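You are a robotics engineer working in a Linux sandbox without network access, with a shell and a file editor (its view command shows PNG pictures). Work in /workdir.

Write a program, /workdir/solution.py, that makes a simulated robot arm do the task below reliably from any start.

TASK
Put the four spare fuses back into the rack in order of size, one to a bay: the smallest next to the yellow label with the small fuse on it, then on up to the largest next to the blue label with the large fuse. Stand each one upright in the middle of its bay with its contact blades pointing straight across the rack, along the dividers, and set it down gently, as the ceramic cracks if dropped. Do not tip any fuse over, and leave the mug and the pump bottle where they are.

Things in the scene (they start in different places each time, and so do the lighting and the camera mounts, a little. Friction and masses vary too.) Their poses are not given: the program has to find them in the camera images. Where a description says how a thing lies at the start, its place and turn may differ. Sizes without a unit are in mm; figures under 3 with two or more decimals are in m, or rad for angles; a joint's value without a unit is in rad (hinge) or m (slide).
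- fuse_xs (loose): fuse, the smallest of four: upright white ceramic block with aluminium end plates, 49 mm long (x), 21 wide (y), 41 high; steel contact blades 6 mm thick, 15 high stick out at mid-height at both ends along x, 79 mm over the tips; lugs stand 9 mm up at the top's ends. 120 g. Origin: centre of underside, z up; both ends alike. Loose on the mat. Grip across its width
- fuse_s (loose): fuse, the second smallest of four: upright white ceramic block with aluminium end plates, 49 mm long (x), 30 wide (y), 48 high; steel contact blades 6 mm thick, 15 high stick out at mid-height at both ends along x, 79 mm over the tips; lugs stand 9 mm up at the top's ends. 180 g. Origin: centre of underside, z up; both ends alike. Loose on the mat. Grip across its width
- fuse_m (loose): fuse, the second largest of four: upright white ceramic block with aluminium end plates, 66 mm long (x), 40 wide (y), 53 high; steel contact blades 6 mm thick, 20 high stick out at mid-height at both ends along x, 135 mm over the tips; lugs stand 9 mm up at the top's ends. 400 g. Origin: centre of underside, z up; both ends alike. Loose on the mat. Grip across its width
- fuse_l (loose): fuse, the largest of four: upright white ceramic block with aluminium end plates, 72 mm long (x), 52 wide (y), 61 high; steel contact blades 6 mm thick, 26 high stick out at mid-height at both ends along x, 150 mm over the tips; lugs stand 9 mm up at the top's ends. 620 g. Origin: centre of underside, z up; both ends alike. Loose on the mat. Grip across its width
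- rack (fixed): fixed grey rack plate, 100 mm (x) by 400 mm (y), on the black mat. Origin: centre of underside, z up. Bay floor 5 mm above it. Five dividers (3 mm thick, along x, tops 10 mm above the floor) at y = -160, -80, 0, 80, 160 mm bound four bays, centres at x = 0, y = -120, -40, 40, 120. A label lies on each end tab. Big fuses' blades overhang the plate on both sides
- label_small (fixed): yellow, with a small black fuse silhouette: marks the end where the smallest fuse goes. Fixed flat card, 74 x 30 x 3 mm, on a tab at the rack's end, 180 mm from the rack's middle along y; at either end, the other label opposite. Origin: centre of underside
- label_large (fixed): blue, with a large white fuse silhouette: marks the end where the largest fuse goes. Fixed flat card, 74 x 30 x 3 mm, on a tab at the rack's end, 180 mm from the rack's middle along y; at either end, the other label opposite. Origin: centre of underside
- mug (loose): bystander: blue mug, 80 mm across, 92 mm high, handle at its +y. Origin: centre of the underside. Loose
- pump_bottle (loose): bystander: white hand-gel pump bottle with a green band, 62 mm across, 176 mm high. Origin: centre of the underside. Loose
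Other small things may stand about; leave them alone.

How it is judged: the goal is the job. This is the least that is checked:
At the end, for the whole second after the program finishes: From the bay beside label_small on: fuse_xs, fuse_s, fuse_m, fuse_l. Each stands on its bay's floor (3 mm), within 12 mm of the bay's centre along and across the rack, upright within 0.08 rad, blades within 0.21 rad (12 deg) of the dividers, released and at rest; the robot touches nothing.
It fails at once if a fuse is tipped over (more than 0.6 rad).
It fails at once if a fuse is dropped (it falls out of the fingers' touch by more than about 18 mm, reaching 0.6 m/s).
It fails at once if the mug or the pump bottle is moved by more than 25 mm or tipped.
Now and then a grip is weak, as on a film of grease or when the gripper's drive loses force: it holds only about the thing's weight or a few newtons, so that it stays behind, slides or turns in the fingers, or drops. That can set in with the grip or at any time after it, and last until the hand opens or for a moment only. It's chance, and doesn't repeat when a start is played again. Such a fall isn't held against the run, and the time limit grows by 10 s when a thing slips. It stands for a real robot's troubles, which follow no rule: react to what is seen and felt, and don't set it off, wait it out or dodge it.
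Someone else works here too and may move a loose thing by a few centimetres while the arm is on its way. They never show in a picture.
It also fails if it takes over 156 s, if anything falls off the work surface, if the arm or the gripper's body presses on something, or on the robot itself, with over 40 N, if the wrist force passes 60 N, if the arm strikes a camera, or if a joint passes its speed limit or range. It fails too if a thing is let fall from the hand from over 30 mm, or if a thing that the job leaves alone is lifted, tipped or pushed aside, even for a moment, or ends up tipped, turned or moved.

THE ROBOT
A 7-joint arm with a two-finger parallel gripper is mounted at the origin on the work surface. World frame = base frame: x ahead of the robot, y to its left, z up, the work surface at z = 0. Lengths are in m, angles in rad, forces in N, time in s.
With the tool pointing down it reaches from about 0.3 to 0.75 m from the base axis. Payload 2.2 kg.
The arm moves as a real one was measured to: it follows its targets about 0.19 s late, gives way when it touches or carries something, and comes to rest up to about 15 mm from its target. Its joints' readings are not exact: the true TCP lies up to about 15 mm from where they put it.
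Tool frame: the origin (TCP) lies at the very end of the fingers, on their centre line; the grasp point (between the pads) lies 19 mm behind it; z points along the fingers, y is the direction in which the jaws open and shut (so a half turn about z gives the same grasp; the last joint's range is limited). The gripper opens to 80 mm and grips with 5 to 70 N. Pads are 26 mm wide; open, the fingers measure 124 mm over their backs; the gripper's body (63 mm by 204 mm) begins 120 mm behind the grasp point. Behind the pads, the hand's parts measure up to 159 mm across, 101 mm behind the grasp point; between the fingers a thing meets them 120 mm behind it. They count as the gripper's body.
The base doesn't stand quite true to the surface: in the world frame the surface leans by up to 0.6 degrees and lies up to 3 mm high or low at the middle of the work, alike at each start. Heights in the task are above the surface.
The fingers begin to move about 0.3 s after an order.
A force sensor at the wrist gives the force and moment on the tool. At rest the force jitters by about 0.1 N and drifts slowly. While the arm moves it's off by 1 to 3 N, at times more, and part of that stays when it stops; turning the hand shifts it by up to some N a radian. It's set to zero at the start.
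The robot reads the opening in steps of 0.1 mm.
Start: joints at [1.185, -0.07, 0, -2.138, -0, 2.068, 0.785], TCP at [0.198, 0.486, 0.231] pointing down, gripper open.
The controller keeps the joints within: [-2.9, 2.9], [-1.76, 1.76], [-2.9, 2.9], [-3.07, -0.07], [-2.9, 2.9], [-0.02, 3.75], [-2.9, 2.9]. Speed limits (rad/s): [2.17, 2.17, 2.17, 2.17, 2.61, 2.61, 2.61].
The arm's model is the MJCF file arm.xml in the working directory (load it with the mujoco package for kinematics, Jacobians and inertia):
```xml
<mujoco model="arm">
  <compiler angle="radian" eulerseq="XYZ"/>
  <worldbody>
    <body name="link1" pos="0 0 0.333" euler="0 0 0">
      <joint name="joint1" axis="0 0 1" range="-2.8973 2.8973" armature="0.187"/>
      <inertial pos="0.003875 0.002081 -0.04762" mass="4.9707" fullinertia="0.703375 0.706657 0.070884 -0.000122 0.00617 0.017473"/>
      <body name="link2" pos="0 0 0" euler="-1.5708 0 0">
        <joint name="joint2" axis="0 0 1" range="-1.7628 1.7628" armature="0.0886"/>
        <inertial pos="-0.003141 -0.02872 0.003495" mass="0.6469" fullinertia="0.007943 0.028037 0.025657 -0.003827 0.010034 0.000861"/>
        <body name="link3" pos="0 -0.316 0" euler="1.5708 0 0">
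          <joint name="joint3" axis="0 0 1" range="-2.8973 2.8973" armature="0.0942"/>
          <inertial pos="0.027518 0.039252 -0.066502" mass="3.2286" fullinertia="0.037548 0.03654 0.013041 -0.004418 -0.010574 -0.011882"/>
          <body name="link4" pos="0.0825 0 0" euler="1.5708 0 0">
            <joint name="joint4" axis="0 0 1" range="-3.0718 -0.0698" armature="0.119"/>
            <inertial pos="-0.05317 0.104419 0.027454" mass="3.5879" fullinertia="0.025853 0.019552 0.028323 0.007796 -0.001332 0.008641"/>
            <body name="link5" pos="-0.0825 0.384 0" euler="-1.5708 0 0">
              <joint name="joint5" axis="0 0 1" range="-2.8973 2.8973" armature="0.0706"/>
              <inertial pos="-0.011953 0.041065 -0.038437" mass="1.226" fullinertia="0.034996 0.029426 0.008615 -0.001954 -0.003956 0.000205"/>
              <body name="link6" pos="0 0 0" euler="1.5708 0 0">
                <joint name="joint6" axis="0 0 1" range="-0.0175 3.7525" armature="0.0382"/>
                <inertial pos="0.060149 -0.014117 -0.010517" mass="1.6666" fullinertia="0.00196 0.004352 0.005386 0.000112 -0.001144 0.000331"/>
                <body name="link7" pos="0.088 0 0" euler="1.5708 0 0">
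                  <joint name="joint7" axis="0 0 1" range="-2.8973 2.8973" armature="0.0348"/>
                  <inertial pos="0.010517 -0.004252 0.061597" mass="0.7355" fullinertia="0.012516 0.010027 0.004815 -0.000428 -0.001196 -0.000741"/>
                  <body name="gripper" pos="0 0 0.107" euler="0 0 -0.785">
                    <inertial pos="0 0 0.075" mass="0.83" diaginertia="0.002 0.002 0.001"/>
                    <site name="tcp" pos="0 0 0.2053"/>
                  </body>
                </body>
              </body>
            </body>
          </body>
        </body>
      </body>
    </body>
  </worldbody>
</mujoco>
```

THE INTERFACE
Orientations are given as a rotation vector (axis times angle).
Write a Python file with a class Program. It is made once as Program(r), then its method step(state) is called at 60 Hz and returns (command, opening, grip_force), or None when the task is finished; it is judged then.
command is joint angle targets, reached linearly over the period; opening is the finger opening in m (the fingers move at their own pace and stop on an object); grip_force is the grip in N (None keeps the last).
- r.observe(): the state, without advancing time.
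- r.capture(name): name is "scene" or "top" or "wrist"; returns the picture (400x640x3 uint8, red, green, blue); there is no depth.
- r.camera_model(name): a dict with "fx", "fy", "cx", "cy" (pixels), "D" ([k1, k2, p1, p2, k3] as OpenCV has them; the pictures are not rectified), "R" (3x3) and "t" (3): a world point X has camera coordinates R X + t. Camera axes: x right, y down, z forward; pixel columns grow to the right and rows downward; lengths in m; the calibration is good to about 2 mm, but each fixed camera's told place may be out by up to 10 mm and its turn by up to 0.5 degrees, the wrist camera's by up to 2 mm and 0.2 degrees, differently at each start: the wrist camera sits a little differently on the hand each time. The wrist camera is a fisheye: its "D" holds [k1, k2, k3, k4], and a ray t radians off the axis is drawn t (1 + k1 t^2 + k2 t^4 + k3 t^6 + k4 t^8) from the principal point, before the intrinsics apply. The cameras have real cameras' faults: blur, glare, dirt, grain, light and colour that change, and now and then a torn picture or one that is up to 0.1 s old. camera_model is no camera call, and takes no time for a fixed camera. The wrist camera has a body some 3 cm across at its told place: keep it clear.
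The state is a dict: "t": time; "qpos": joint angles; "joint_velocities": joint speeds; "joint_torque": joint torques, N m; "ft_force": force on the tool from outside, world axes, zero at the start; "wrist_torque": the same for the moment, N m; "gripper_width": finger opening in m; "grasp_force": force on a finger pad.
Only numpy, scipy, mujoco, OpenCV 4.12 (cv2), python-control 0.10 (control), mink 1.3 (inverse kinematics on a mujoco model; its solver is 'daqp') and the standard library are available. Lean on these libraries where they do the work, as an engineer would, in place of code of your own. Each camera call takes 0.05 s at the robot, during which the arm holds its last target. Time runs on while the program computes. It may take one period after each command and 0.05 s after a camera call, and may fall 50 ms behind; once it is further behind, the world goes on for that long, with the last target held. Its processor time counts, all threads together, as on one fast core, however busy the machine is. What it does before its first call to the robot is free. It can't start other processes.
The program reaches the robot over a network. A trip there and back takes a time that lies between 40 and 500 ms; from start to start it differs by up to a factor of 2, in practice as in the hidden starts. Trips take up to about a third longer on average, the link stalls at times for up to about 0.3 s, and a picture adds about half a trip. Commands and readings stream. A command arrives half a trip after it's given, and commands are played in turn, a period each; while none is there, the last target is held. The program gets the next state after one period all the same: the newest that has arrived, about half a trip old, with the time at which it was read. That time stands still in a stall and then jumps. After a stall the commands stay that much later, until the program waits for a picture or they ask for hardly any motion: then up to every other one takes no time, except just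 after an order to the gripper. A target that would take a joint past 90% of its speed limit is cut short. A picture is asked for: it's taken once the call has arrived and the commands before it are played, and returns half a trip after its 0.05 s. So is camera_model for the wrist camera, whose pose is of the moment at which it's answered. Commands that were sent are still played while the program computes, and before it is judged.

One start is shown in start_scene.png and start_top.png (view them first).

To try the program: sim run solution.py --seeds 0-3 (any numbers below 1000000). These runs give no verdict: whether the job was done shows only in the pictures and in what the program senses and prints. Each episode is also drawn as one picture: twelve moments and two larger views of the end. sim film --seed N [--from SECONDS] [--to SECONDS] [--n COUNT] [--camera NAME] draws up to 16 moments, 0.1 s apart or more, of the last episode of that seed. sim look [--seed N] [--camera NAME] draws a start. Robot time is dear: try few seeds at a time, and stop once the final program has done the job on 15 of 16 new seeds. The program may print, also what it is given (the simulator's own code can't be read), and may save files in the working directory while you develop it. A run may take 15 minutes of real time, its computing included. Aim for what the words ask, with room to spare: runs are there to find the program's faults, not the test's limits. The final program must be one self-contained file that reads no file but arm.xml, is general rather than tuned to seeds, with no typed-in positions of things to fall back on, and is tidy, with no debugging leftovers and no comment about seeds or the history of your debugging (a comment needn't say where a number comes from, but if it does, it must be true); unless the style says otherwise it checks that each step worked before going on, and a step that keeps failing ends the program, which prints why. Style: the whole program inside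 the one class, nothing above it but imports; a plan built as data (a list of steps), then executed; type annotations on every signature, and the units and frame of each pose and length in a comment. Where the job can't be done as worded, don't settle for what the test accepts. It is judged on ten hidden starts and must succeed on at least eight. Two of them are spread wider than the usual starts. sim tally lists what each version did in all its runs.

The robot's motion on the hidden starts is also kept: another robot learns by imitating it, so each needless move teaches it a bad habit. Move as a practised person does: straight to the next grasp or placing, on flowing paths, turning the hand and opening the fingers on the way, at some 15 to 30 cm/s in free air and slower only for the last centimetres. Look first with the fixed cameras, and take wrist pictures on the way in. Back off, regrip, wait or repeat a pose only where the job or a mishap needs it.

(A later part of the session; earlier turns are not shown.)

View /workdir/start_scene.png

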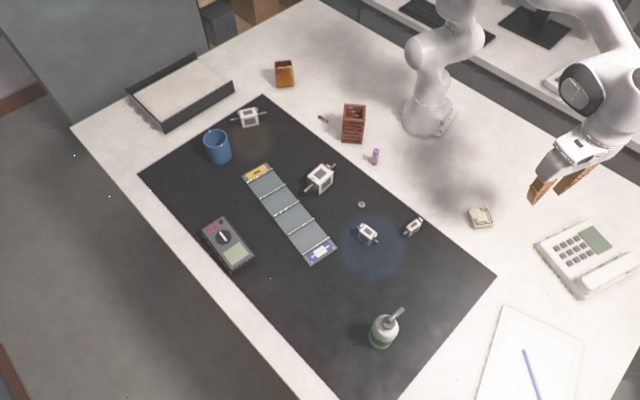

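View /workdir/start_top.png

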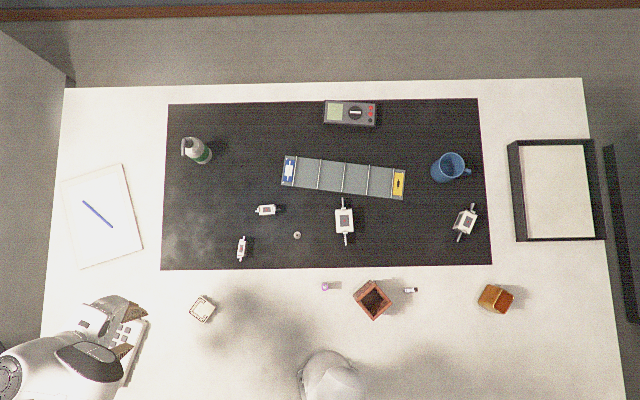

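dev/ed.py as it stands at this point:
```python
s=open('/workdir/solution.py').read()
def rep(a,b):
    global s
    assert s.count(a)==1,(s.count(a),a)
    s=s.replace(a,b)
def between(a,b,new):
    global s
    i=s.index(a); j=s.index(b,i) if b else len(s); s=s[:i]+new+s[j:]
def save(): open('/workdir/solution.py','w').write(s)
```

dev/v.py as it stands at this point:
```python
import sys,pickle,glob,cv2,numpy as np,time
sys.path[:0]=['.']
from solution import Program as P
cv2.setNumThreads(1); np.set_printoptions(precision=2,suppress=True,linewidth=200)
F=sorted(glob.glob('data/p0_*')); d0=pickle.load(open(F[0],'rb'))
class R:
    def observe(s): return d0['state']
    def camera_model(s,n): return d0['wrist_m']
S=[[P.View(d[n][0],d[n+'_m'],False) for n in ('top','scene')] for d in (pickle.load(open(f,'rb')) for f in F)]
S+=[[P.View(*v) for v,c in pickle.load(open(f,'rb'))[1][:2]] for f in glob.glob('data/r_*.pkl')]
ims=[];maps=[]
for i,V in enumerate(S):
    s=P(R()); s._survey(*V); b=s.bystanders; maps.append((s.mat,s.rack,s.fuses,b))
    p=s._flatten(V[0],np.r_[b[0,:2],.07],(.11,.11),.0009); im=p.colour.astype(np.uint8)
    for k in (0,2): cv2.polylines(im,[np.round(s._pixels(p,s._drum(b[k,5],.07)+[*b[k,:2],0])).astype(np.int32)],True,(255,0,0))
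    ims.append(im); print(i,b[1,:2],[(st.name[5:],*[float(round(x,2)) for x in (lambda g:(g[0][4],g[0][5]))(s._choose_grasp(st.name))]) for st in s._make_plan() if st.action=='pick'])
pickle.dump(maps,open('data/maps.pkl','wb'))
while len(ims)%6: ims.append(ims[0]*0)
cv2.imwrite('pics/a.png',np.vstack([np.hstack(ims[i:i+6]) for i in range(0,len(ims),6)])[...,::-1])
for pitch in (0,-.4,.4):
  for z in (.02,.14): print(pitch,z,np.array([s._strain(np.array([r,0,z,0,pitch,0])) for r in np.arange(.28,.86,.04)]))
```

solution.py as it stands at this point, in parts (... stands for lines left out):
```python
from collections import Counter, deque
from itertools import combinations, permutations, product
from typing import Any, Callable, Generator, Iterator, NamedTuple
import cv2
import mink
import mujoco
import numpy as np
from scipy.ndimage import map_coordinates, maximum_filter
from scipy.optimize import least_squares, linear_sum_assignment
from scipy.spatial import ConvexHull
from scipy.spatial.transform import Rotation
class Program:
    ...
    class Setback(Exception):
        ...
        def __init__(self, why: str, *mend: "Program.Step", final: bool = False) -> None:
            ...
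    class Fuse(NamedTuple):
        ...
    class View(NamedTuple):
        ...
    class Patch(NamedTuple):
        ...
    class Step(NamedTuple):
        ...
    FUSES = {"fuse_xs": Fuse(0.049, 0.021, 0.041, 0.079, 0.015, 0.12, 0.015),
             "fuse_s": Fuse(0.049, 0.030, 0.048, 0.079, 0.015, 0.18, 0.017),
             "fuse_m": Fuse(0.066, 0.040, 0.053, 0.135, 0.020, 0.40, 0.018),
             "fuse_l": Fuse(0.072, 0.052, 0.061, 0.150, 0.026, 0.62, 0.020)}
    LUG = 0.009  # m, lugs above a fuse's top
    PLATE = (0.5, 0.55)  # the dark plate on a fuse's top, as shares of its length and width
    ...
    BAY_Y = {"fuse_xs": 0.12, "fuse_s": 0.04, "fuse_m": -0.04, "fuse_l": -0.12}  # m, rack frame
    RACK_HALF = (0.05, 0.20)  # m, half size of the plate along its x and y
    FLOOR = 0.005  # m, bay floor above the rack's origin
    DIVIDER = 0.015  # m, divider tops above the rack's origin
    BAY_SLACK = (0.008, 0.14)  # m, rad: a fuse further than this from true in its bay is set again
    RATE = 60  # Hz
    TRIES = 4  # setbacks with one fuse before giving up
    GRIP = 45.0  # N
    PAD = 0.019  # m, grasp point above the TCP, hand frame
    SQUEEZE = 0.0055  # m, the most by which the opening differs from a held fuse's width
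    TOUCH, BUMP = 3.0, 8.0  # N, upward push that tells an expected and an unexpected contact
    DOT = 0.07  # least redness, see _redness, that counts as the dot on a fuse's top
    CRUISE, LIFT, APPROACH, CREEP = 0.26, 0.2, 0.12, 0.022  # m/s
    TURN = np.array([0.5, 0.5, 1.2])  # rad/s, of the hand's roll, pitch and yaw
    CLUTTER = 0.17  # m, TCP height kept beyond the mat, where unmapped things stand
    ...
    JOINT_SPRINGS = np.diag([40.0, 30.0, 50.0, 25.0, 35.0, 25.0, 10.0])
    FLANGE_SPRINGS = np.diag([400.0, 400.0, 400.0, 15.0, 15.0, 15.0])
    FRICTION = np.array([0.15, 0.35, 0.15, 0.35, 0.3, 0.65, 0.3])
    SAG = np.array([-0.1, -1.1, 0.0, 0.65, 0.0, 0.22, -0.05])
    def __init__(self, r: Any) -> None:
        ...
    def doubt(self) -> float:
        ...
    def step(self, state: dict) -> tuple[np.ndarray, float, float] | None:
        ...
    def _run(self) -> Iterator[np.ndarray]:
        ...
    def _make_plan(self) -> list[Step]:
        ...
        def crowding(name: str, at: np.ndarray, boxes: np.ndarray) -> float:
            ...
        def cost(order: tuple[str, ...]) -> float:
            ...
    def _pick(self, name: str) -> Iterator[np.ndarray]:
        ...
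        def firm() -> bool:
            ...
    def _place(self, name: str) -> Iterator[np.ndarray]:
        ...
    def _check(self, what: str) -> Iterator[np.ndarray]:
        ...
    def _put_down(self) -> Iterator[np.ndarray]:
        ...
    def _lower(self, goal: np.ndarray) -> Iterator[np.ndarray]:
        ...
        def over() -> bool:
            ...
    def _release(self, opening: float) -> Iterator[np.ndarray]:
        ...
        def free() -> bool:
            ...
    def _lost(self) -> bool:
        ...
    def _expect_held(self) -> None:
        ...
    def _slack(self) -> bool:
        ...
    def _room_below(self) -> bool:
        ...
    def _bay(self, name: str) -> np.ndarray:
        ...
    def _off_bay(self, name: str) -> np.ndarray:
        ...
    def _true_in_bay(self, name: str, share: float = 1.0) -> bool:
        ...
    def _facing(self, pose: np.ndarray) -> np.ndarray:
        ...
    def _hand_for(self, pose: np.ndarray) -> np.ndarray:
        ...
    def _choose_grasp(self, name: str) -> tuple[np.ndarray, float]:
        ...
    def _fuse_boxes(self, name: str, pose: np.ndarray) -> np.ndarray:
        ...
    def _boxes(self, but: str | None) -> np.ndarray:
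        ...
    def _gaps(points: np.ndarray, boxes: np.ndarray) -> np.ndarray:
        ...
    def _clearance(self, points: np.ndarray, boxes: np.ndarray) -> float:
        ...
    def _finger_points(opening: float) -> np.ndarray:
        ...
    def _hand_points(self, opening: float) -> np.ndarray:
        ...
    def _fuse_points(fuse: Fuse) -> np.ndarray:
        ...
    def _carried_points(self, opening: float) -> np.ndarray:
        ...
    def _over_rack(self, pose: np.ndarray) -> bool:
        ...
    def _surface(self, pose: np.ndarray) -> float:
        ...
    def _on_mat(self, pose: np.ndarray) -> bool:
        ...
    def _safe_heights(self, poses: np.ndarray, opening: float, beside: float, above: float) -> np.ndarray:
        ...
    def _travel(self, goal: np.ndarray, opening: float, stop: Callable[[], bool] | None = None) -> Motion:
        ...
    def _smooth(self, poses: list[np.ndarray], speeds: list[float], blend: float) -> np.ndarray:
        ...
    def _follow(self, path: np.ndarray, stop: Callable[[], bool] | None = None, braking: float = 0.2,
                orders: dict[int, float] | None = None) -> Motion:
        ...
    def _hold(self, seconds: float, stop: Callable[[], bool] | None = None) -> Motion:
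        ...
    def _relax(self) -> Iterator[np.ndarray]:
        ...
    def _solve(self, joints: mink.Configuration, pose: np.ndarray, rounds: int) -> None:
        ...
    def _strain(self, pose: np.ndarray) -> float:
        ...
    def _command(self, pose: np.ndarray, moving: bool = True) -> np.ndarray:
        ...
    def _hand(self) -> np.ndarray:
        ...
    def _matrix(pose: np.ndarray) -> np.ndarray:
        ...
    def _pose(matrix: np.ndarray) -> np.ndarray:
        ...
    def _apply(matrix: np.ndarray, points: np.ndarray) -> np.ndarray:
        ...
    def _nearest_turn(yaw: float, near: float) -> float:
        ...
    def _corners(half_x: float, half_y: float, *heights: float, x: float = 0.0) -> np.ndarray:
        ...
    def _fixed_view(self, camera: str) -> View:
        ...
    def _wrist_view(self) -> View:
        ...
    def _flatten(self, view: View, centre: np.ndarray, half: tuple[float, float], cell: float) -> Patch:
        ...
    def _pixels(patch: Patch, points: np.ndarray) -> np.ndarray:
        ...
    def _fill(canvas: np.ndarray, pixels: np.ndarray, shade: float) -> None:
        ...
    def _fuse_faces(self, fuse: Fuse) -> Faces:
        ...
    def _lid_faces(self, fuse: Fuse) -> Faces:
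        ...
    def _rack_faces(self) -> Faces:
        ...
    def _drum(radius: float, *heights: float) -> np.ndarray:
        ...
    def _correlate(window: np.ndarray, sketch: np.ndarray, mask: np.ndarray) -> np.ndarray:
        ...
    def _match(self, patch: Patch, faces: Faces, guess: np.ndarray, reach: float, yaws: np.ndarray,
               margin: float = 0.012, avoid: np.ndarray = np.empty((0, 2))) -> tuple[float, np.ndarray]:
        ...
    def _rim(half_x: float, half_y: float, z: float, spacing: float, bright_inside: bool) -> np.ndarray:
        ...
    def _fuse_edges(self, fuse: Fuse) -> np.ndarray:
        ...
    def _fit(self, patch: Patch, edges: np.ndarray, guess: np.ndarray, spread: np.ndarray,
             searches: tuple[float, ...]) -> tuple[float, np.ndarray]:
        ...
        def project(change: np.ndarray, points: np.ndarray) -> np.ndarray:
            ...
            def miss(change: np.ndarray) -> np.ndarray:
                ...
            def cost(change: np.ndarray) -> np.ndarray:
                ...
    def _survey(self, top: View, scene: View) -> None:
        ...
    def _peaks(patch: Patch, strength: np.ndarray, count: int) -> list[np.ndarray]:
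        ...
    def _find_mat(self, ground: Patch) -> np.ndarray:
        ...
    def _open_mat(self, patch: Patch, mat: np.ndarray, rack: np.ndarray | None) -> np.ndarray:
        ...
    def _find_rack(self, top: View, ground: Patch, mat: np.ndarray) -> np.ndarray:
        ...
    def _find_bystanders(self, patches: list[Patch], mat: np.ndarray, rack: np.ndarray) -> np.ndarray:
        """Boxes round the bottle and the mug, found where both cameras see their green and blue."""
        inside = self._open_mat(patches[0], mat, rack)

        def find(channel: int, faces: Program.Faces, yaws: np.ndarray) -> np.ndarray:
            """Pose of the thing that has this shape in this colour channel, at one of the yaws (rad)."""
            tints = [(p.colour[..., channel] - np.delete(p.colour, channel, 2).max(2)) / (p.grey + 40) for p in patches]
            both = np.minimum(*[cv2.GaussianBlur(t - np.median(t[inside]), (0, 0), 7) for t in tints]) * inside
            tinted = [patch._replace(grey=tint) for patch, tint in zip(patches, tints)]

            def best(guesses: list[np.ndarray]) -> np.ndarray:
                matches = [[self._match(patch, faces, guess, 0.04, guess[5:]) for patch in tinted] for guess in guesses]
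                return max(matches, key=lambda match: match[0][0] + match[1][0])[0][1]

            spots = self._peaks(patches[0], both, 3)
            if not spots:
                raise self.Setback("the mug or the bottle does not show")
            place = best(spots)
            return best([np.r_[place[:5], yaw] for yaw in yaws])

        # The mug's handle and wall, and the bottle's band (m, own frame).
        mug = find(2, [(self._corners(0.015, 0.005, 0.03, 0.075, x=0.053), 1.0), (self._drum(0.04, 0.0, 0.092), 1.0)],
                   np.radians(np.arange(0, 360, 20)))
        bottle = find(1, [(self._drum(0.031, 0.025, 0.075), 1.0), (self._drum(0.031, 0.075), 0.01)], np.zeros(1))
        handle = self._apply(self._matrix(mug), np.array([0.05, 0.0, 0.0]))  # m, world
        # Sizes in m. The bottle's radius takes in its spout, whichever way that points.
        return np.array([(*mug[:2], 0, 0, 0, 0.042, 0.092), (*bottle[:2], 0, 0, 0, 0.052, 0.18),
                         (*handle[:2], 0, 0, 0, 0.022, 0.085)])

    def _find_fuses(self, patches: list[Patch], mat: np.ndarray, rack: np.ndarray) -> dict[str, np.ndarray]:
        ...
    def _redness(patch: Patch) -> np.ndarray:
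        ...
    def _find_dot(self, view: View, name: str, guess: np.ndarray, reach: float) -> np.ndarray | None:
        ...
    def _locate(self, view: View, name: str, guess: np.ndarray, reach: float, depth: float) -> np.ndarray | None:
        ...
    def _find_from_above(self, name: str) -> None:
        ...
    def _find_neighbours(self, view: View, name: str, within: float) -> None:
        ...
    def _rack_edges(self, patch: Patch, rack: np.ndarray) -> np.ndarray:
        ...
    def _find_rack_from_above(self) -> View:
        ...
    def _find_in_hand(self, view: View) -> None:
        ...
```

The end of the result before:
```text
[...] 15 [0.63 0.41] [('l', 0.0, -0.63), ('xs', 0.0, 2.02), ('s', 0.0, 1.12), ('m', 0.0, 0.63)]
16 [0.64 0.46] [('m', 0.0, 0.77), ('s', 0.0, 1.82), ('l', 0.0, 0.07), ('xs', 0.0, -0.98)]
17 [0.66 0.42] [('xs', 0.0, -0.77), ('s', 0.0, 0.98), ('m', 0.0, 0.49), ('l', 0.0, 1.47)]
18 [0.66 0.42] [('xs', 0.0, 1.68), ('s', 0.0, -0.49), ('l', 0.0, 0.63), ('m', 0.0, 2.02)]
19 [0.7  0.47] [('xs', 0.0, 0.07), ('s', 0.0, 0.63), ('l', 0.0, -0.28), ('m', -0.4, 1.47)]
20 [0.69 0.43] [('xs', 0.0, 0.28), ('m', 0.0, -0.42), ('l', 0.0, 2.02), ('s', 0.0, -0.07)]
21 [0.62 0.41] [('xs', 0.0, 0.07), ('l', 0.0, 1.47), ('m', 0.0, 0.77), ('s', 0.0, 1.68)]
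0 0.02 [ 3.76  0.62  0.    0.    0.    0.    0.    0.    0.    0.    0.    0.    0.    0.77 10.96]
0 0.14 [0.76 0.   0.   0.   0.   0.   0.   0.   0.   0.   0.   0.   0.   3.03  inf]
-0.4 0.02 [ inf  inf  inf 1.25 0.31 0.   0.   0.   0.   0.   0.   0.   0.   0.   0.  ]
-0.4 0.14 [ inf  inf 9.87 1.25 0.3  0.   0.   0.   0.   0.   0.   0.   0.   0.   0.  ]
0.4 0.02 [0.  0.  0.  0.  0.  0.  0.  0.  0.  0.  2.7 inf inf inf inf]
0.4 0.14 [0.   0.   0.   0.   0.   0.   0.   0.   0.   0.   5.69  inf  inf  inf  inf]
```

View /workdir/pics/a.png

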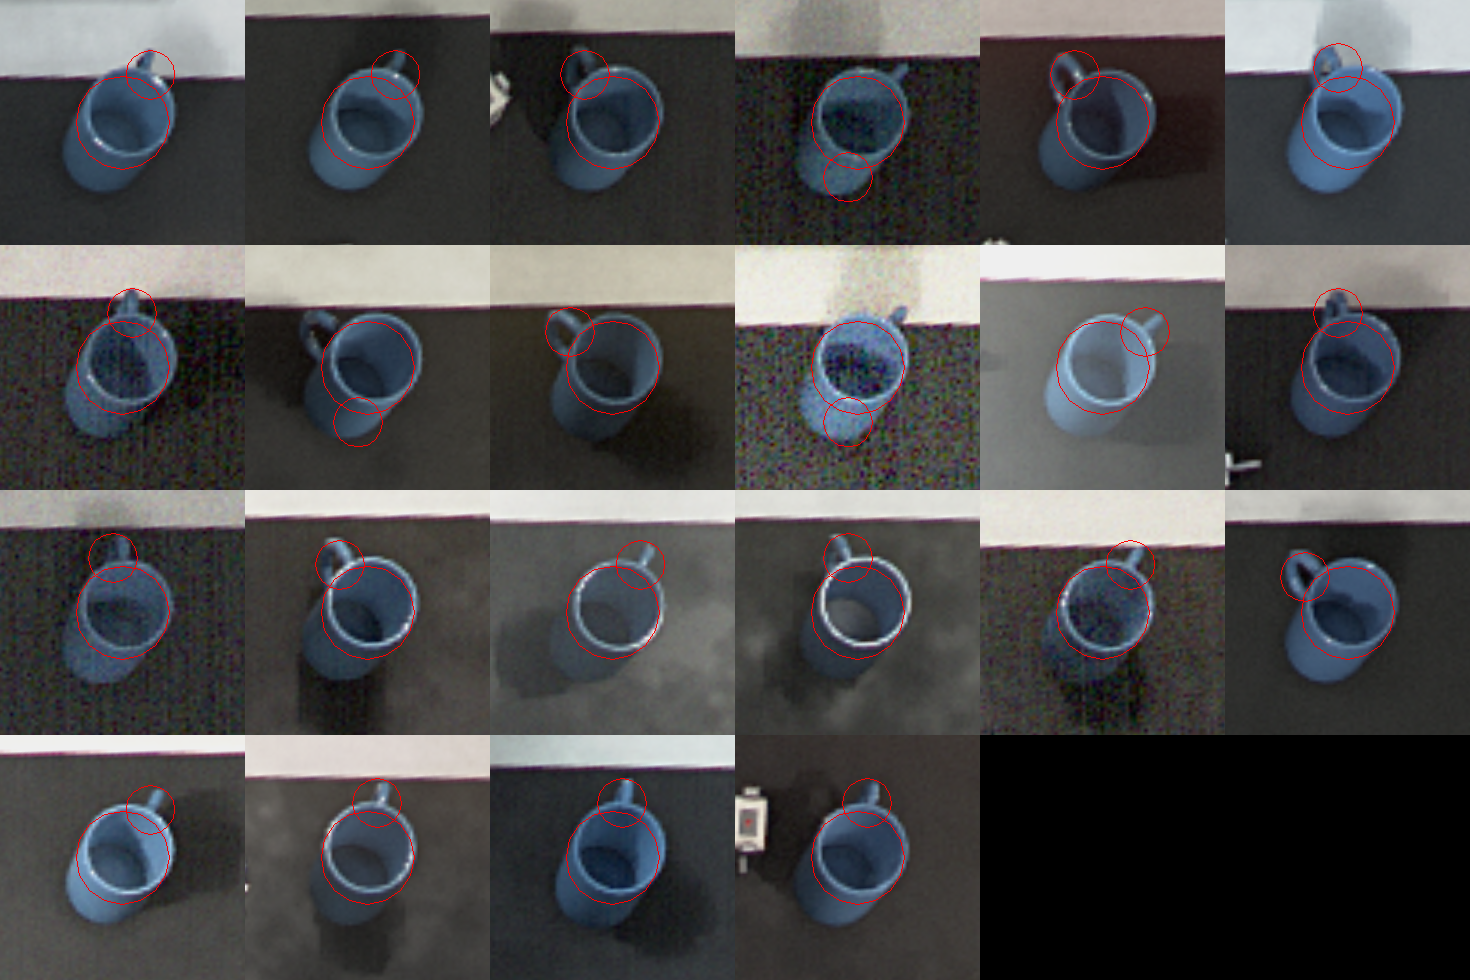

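```bash
cd /workdir; cat > dev/e7.py <<'E'
from ed import *
rep('''        # The mug's handle and wall, and the bottle's band (m, own frame).
        mug = find(2, [(self._corners(0.015, 0.005, 0.03, 0.075, x=0.053), 1.0), (self._drum(0.04, 0.0, 0.092), 1.0)],
                   np.radians(np.arange(0, 360, 20)))
''','''        # The room the mug's handle may take, the handle and the wall; the bottle's band (m, own frame).
        mug = find(2, [(self._drum(0.07, 0.05), 0.01), (self._corners(0.015, 0.005, 0.03, 0.075, x=0.053), 0.7),
                       (self._drum(0.04, 0.0, 0.092), 1.0)], np.radians(np.arange(0, 360, 20)))
''')
save()
E
(cd dev; python e7.py); export OMP_NUM_THREADS=1; python dev/v.py | cut -c1-16 | head -22 | tr '\n' ' ' > /tmp/o1 &
cat > dev/mock.py <<'E'
import sys,pickle,glob,numpy as np,io,contextlib
from collections import deque
sys.path[:0]=['.']
from solution import Program as P
np.set_printoptions(precision=3,suppress=True,linewidth=200)
d0=pickle.load(open(sorted(glob.glob('data/p0_*'))[0],'rb'))
class R:
    def observe(s): return d0['state']
    def camera_model(s,n): return d0['wrist_m']
class M(P):
    def _fixed_view(s,c): return None
    def _survey(s,a,b):
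        g=s.rng; s.mat=np.array([[.31,-.53],[.87,-.53],[.87,.53],[.31,.53]]); s.rack=np.array([g.uniform(.55,.72),g.uniform(-.15,.15),0,0,0,g.uniform(-.3,.3)+np.pi*g.integers(2)])
        s.bystanders=np.array([[g.uniform(.58,.73),-g.uniform(.39,.48),0,0,0,.042,.092],[g.uniform(.58,.73),g.uniform(.38,.48),0,0,0,.052,.18]])
        for n,f in s.FUSES.items():
            while 1:
                p=np.array([g.uniform(.34,.66),g.uniform(-.5,.5),0,0,0,g.uniform(0,6.28)]); pts=s._apply(s._matrix(p),s._fuse_points(f))
                if np.hypot(*p[:2])<.76 and s._gaps(pts,s._boxes(None)).min()>.015 and all(np.linalg.norm(p[:2]-o[:2])>.095 for o in [*s.fuses.values(),*s.bystanders]): break
            s.fuses[n]=p
    def _find_from_above(s,n): s.cur=n
    def _find_rack_from_above(s): s.rack_seen=True
    def _find_in_hand(s,v): pass
    def _find_neighbours(s,*a): pass
    def _locate(s,v,n,*a): return s.fuses[n]
for seed in range(int(sys.argv[1]),int(sys.argv[2])):
    s=M(R()); s.rng=np.random.default_rng(seed); s.cur=None; st=dict(d0['state']); Q=deque([st['qpos']]*20,maxlen=20); w=.08; out=io.StringIO(); rec=[]; prev=st['qpos']; pit=0
    with contextlib.redirect_stdout(out):
        for k in range(9000):
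            o=s.step(st)
            if o is None: break
            Q.append(s.joints.q); W=s.FUSES[s.cur].width-.002 if s.cur and o[1]==0 else 0
            w=max(W,w+np.clip(o[1]-w,-.0017,.0017)); st=dict(st,t=k/60,qpos=Q[0],gripper_width=w,grasp_force=45*(W>0 and w<=W))
            st['ft_force']=np.array([0,0,6.*bool(s.held and s._over_rack(s.target) and (s._matrix(s._hand())@s.in_hand)[2,3]<.005 and np.linalg.norm(s.target[:2]-s._bay(s.held)[:2])<.03)])
            if k%3==0:
                pts=s._apply(s._matrix(s.target),s._carried_points(w)); low=s.target[2]<.055
                b=s._boxes(s.held or (s.cur if s.cur and np.linalg.norm(s.target[:2]-s.fuses[s.cur][:2])<.012 else None))[1:]
                rec.append((s._clearance(pts,b[:2]),s._clearance(pts,b[2:]),np.linalg.norm(s.reach.compute_error(s.joints)[:3]),(np.abs(o[0]-prev)*60/[2.17,2.17,2.17,2.17,2.61,2.61,2.61]).max(),abs(o[0][6]),o[0][3],abs(s.target[4])))
            prev=o[0]
    r=np.array(rec); txt=out.getvalue().splitlines()
    print(seed,round(k/60,1),'byst',r[:,0].min().round(3),'fuse',r[:,1].min().round(3),'ik,speed,q7,q4,pitch',r[:,2:].max(0),'q4min',r[:,5].min().round(2),txt[-1][:4],[t for t in txt if ' s: ' in t][:1])
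E
for i in 0 1 2; do python dev/mock.py $((i*20)) $((i*20+20)) > /tmp/m$i 2>&1 & done; wait; cat /tmp/o1; echo; cat /tmp/m?
```

View /workdir/pics/a.png

```text
0 [0.64 0.46] [( 1 [0.7  0.41] [( 2 [0.65 0.45] [( 3 [0.69 0.45] [( 4 [0.64 0.4 ] [( 5 [0.62 0.4 ] [( 6 [0.67 0.45] [( 7 [0.7  0.43] [( 8 [0.63 0.4 ] [( 9 [0.66 0.45] [( 10 [0.68 0.39] [ 11 [0.65 0.4 ] [ 12 [0.6  0.46] [ 13 [0.62 0.43] [ 14 [0.65 0.4 ] [ 15 [0.63 0.41] [ 16 [0.64 0.46] [ 17 [0.66 0.42] [ 18 [0.66 0.42] [ 19 [0.7  0.47] [ 20 [0.69 0.43] [ 21 [0.62 0.41] [ 
0 32.0 byst -0.001 fuse 0.003 ik,speed,q7,q4,pitch [ 0.     0.573  2.659 -1.513  0.003] q4min -2.43 done []
1 34.6 byst 0.016 fuse 0.003 ik,speed,q7,q4,pitch [ 0.     0.5    1.807 -1.42   0.003] q4min -2.71 done []
2 28.3 byst 0.127 fuse 0.003 ik,speed,q7,q4,pitch [ 0.     0.558  1.508 -1.76   0.003] q4min -2.76 done []
3 35.5 byst 0.012 fuse 0.003 ik,speed,q7,q4,pitch [ 0.     0.634  2.444 -0.962  0.2  ] q4min -2.39 done []
4 33.1 byst 0.008 fuse 0.0 ik,speed,q7,q4,pitch [ 0.     0.533  1.182 -1.23   0.4  ] q4min -2.79 done []
5 30.8 byst 0.019 fuse 0.003 ik,speed,q7,q4,pitch [ 0.     0.563  1.161 -1.451  0.003] q4min -2.67 done []
6 29.8 byst 0.024 fuse 0.003 ik,speed,q7,q4,pitch [ 0.     0.553  2.113 -1.692  0.003] q4min -2.45 done []
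7 33.2 byst 0.077 fuse 0.003 ik,speed,q7,q4,pitch [ 0.     0.467  1.981 -1.641  0.003] q4min -2.86 done []
8 35.2 byst 0.001 fuse 0.003 ik,speed,q7,q4,pitch [ 0.     0.538  1.311 -1.614  0.003] q4min -2.82 done []
9 32.9 byst 0.068 fuse 0.003 ik,speed,q7,q4,pitch [ 0.     0.605  2.366 -1.391  0.003] q4min -2.88 done []
10 33.6 byst 0.012 fuse 0.003 ik,speed,q7,q4,pitch [ 0.     0.564  2.723 -1.138  0.003] q4min -2.56 done []
11 31.9 byst 0.02 fuse 0.003 ik,speed,q7,q4,pitch [ 0.     0.428  2.112 -1.445  0.2  ] q4min -2.79 done []
12 34.0 byst -0.004 fuse 0.002 ik,speed,q7,q4,pitch [ 0.     0.76   2.207 -1.514  0.2  ] q4min -2.39 done []
13 29.2 byst -0.0 fuse 0.003 ik,speed,q7,q4,pitch [ 0.     0.545  1.505 -1.444  0.003] q4min -2.85 done []
14 34.3 byst 0.012 fuse 0.001 ik,speed,q7,q4,pitch [ 0.     0.514  0.944 -1.032  0.2  ] q4min -2.77 done []
15 31.3 byst 0.035 fuse 0.003 ik,speed,q7,q4,pitch [ 0.     0.598  2.335 -1.499  0.003] q4min -2.69 done []
16 30.4 byst 0.013 fuse 0.003 ik,speed,q7,q4,pitch [ 0.     0.608  1.931 -1.568  0.003] q4min -2.72 done []
17 33.5 byst 0.012 fuse 0.001 ik,speed,q7,q4,pitch [ 0.     0.549  1.123 -1.075  0.2  ] q4min -2.79 done []
18 32.9 byst 0.011 fuse 0.003 ik,speed,q7,q4,pitch [ 0.     0.59   2.612 -1.54   0.4  ] q4min -2.73 done []
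19 31.6 byst 0.04 fuse 0.003 ik,speed,q7,q4,pitch [ 0.     0.577  2.009 -1.639  0.003] q4min -2.45 done []
20 29.7 byst 0.13 fuse 0.003 ik,speed,q7,q4,pitch [ 0.     0.568  1.191 -1.883  0.003] q4min -2.63 done []
21 32.8 byst 0.017 fuse 0.003 ik,speed,q7,q4,pitch [ 0.001  1.07   1.491 -0.605  0.2  ] q4min -2.69 done []
22 29.9 byst 0.134 fuse 0.003 ik,speed,q7,q4,pitch [ 0.     0.463  1.923 -1.839  0.003] q4min -2.86 done []
23 31.4 byst 0.086 fuse 0.003 ik,speed,q7,q4,pitch [ 0.     0.509  2.635 -1.483  0.003] q4min -2.8 done []
24 30.5 byst 0.015 fuse 0.003 ik,speed,q7,q4,pitch [ 0.     0.582  1.356 -1.751  0.003] q4min -2.53 done []
25 30.5 byst 0.043 fuse 0.003 ik,speed,q7,q4,pitch [ 0.     0.406  1.637 -1.864  0.003] q4min -2.77 done []
26 29.9 byst 0.057 fuse 0.003 ik,speed,q7,q4,pitch [ 0.     0.462  1.473 -1.652  0.003] q4min -2.66 done []
27 32.3 byst 0.032 fuse 0.003 ik,speed,q7,q4,pitch [ 0.     0.603  2.027 -1.56   0.003] q4min -2.89 done []
28 30.4 byst 0.085 fuse 0.003 ik,speed,q7,q4,pitch [ 0.     0.575  1.008 -1.439  0.003] q4min -2.68 done []
29 33.1 byst 0.019 fuse 0.003 ik,speed,q7,q4,pitch [ 0.     0.487  2.613 -1.296  0.2  ] q4min -2.62 done []
30 30.8 byst 0.035 fuse 0.003 ik,speed,q7,q4,pitch [ 0.     0.628  2.561 -1.359  0.003] q4min -2.49 done []
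31 31.0 byst 0.022 fuse 0.003 ik,speed,q7,q4,pitch [ 0.     0.662  1.454 -1.177  0.003] q4min -2.5 done []
32 30.8 byst 0.044 fuse 0.003 ik,speed,q7,q4,pitch [ 0.     0.56   1.611 -1.694  0.003] q4min -2.5 done []
33 32.9 byst 0.092 fuse 0.003 ik,speed,q7,q4,pitch [ 0.     0.625  2.702 -1.746  0.003] q4min -2.72 done []
34 30.2 byst 0.061 fuse 0.003 ik,speed,q7,q4,pitch [ 0.     0.617  2.098 -1.62   0.003] q4min -2.76 done []
35 32.8 byst 0.047 fuse 0.003 ik,speed,q7,q4,pitch [ 0.     0.599  0.784 -1.793  0.003] q4min -2.69 done []
36 29.9 byst 0.126 fuse 0.003 ik,speed,q7,q4,pitch [ 0.     0.619  1.167 -1.91   0.003] q4min -2.84 done []
37 31.8 byst 0.064 fuse 0.003 ik,speed,q7,q4,pitch [ 0.     0.6    1.743 -1.356  0.003] q4min -2.74 done []
38 28.5 byst 0.064 fuse 0.003 ik,speed,q7,q4,pitch [ 0.     0.528  1.309 -1.674  0.003] q4min -2.63 done []
39 32.5 byst 0.004 fuse 0.0 ik,speed,q7,q4,pitch [ 0.     0.607  2.008 -1.697  0.4  ] q4min -2.7 done []
40 29.4 byst 0.066 fuse 0.003 ik,speed,q7,q4,pitch [ 0.     0.513  1.03  -1.426  0.003] q4min -2.74 done []
41 31.9 byst 0.07 fuse 0.003 ik,speed,q7,q4,pitch [ 0.     0.645  2.746 -1.002  0.003] q4min -2.59 done []
42 30.9 byst 0.044 fuse 0.003 ik,speed,q7,q4,pitch [ 0.     0.525  1.48  -1.434  0.003] q4min -2.79 done []
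43 32.7 byst 0.049 fuse 0.003 ik,speed,q7,q4,pitch [ 0.     0.526  1.191 -1.581  0.003] q4min -2.55 done []
44 32.4 byst 0.018 fuse 0.003 ik,speed,q7,q4,pitch [ 0.     0.612  2.6   -1.85   0.2  ] q4min -2.35 done []
45 32.4 byst 0.08 fuse 0.003 ik,speed,q7,q4,pitch [ 0.     0.455  1.816 -1.687  0.003] q4min -2.72 done []
46 32.6 byst 0.043 fuse 0.003 ik,speed,q7,q4,pitch [ 0.     0.564  2.009 -1.285  0.003] q4min -2.77 done []
47 33.1 byst 0.078 fuse 0.003 ik,speed,q7,q4,pitch [ 0.     0.398  1.866 -1.435  0.003] q4min -2.56 done []
48 30.5 byst 0.062 fuse 0.003 ik,speed,q7,q4,pitch [ 0.     0.571  1.505 -1.781  0.003] q4min -2.84 done []
49 34.5 byst 0.065 fuse 0.003 ik,speed,q7,q4,pitch [ 0.     0.282  1.538 -1.86   0.003] q4min -2.48 done []
50 33.0 byst 0.039 fuse 0.003 ik,speed,q7,q4,pitch [ 0.     0.596  1.409 -1.48   0.003] q4min -2.59 done []
51 31.5 byst 0.021 fuse 0.003 ik,speed,q7,q4,pitch [ 0.     0.604  2.666 -1.375  0.003] q4min -2.49 done []
52 33.1 byst 0.014 fuse 0.003 ik,speed,q7,q4,pitch [ 0.     0.379  2.271 -1.636  0.003] q4min -2.27 done []
53 31.4 byst 0.032 fuse 0.003 ik,speed,q7,q4,pitch [ 0.     0.512  2.492 -1.487  0.003] q4min -2.58 done []
54 33.6 byst 0.02 fuse 0.003 ik,speed,q7,q4,pitch [ 0.     0.734  1.243 -1.527  0.2  ] q4min -2.9 done []
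55 33.1 byst 0.021 fuse 0.003 ik,speed,q7,q4,pitch [ 0.     0.617  2.376 -1.255  0.003] q4min -2.86 done []
56 31.1 byst 0.027 fuse 0.003 ik,speed,q7,q4,pitch [ 0.     0.611  1.524 -1.105  0.2  ] q4min -2.61 done []
57 30.7 byst 0.028 fuse 0.003 ik,speed,q7,q4,pitch [ 0.     0.511  2.059 -1.458  0.2  ] q4min -2.66 done []
58 35.1 byst 0.007 fuse 0.003 ik,speed,q7,q4,pitch [ 0.     0.59   1.477 -1.507  0.2  ] q4min -2.65 done []
59 32.9 byst 0.05 fuse 0.003 ik,speed,q7,q4,pitch [ 0.     0.556  2.122 -1.411  0.003] q4min -2.78 done []
```

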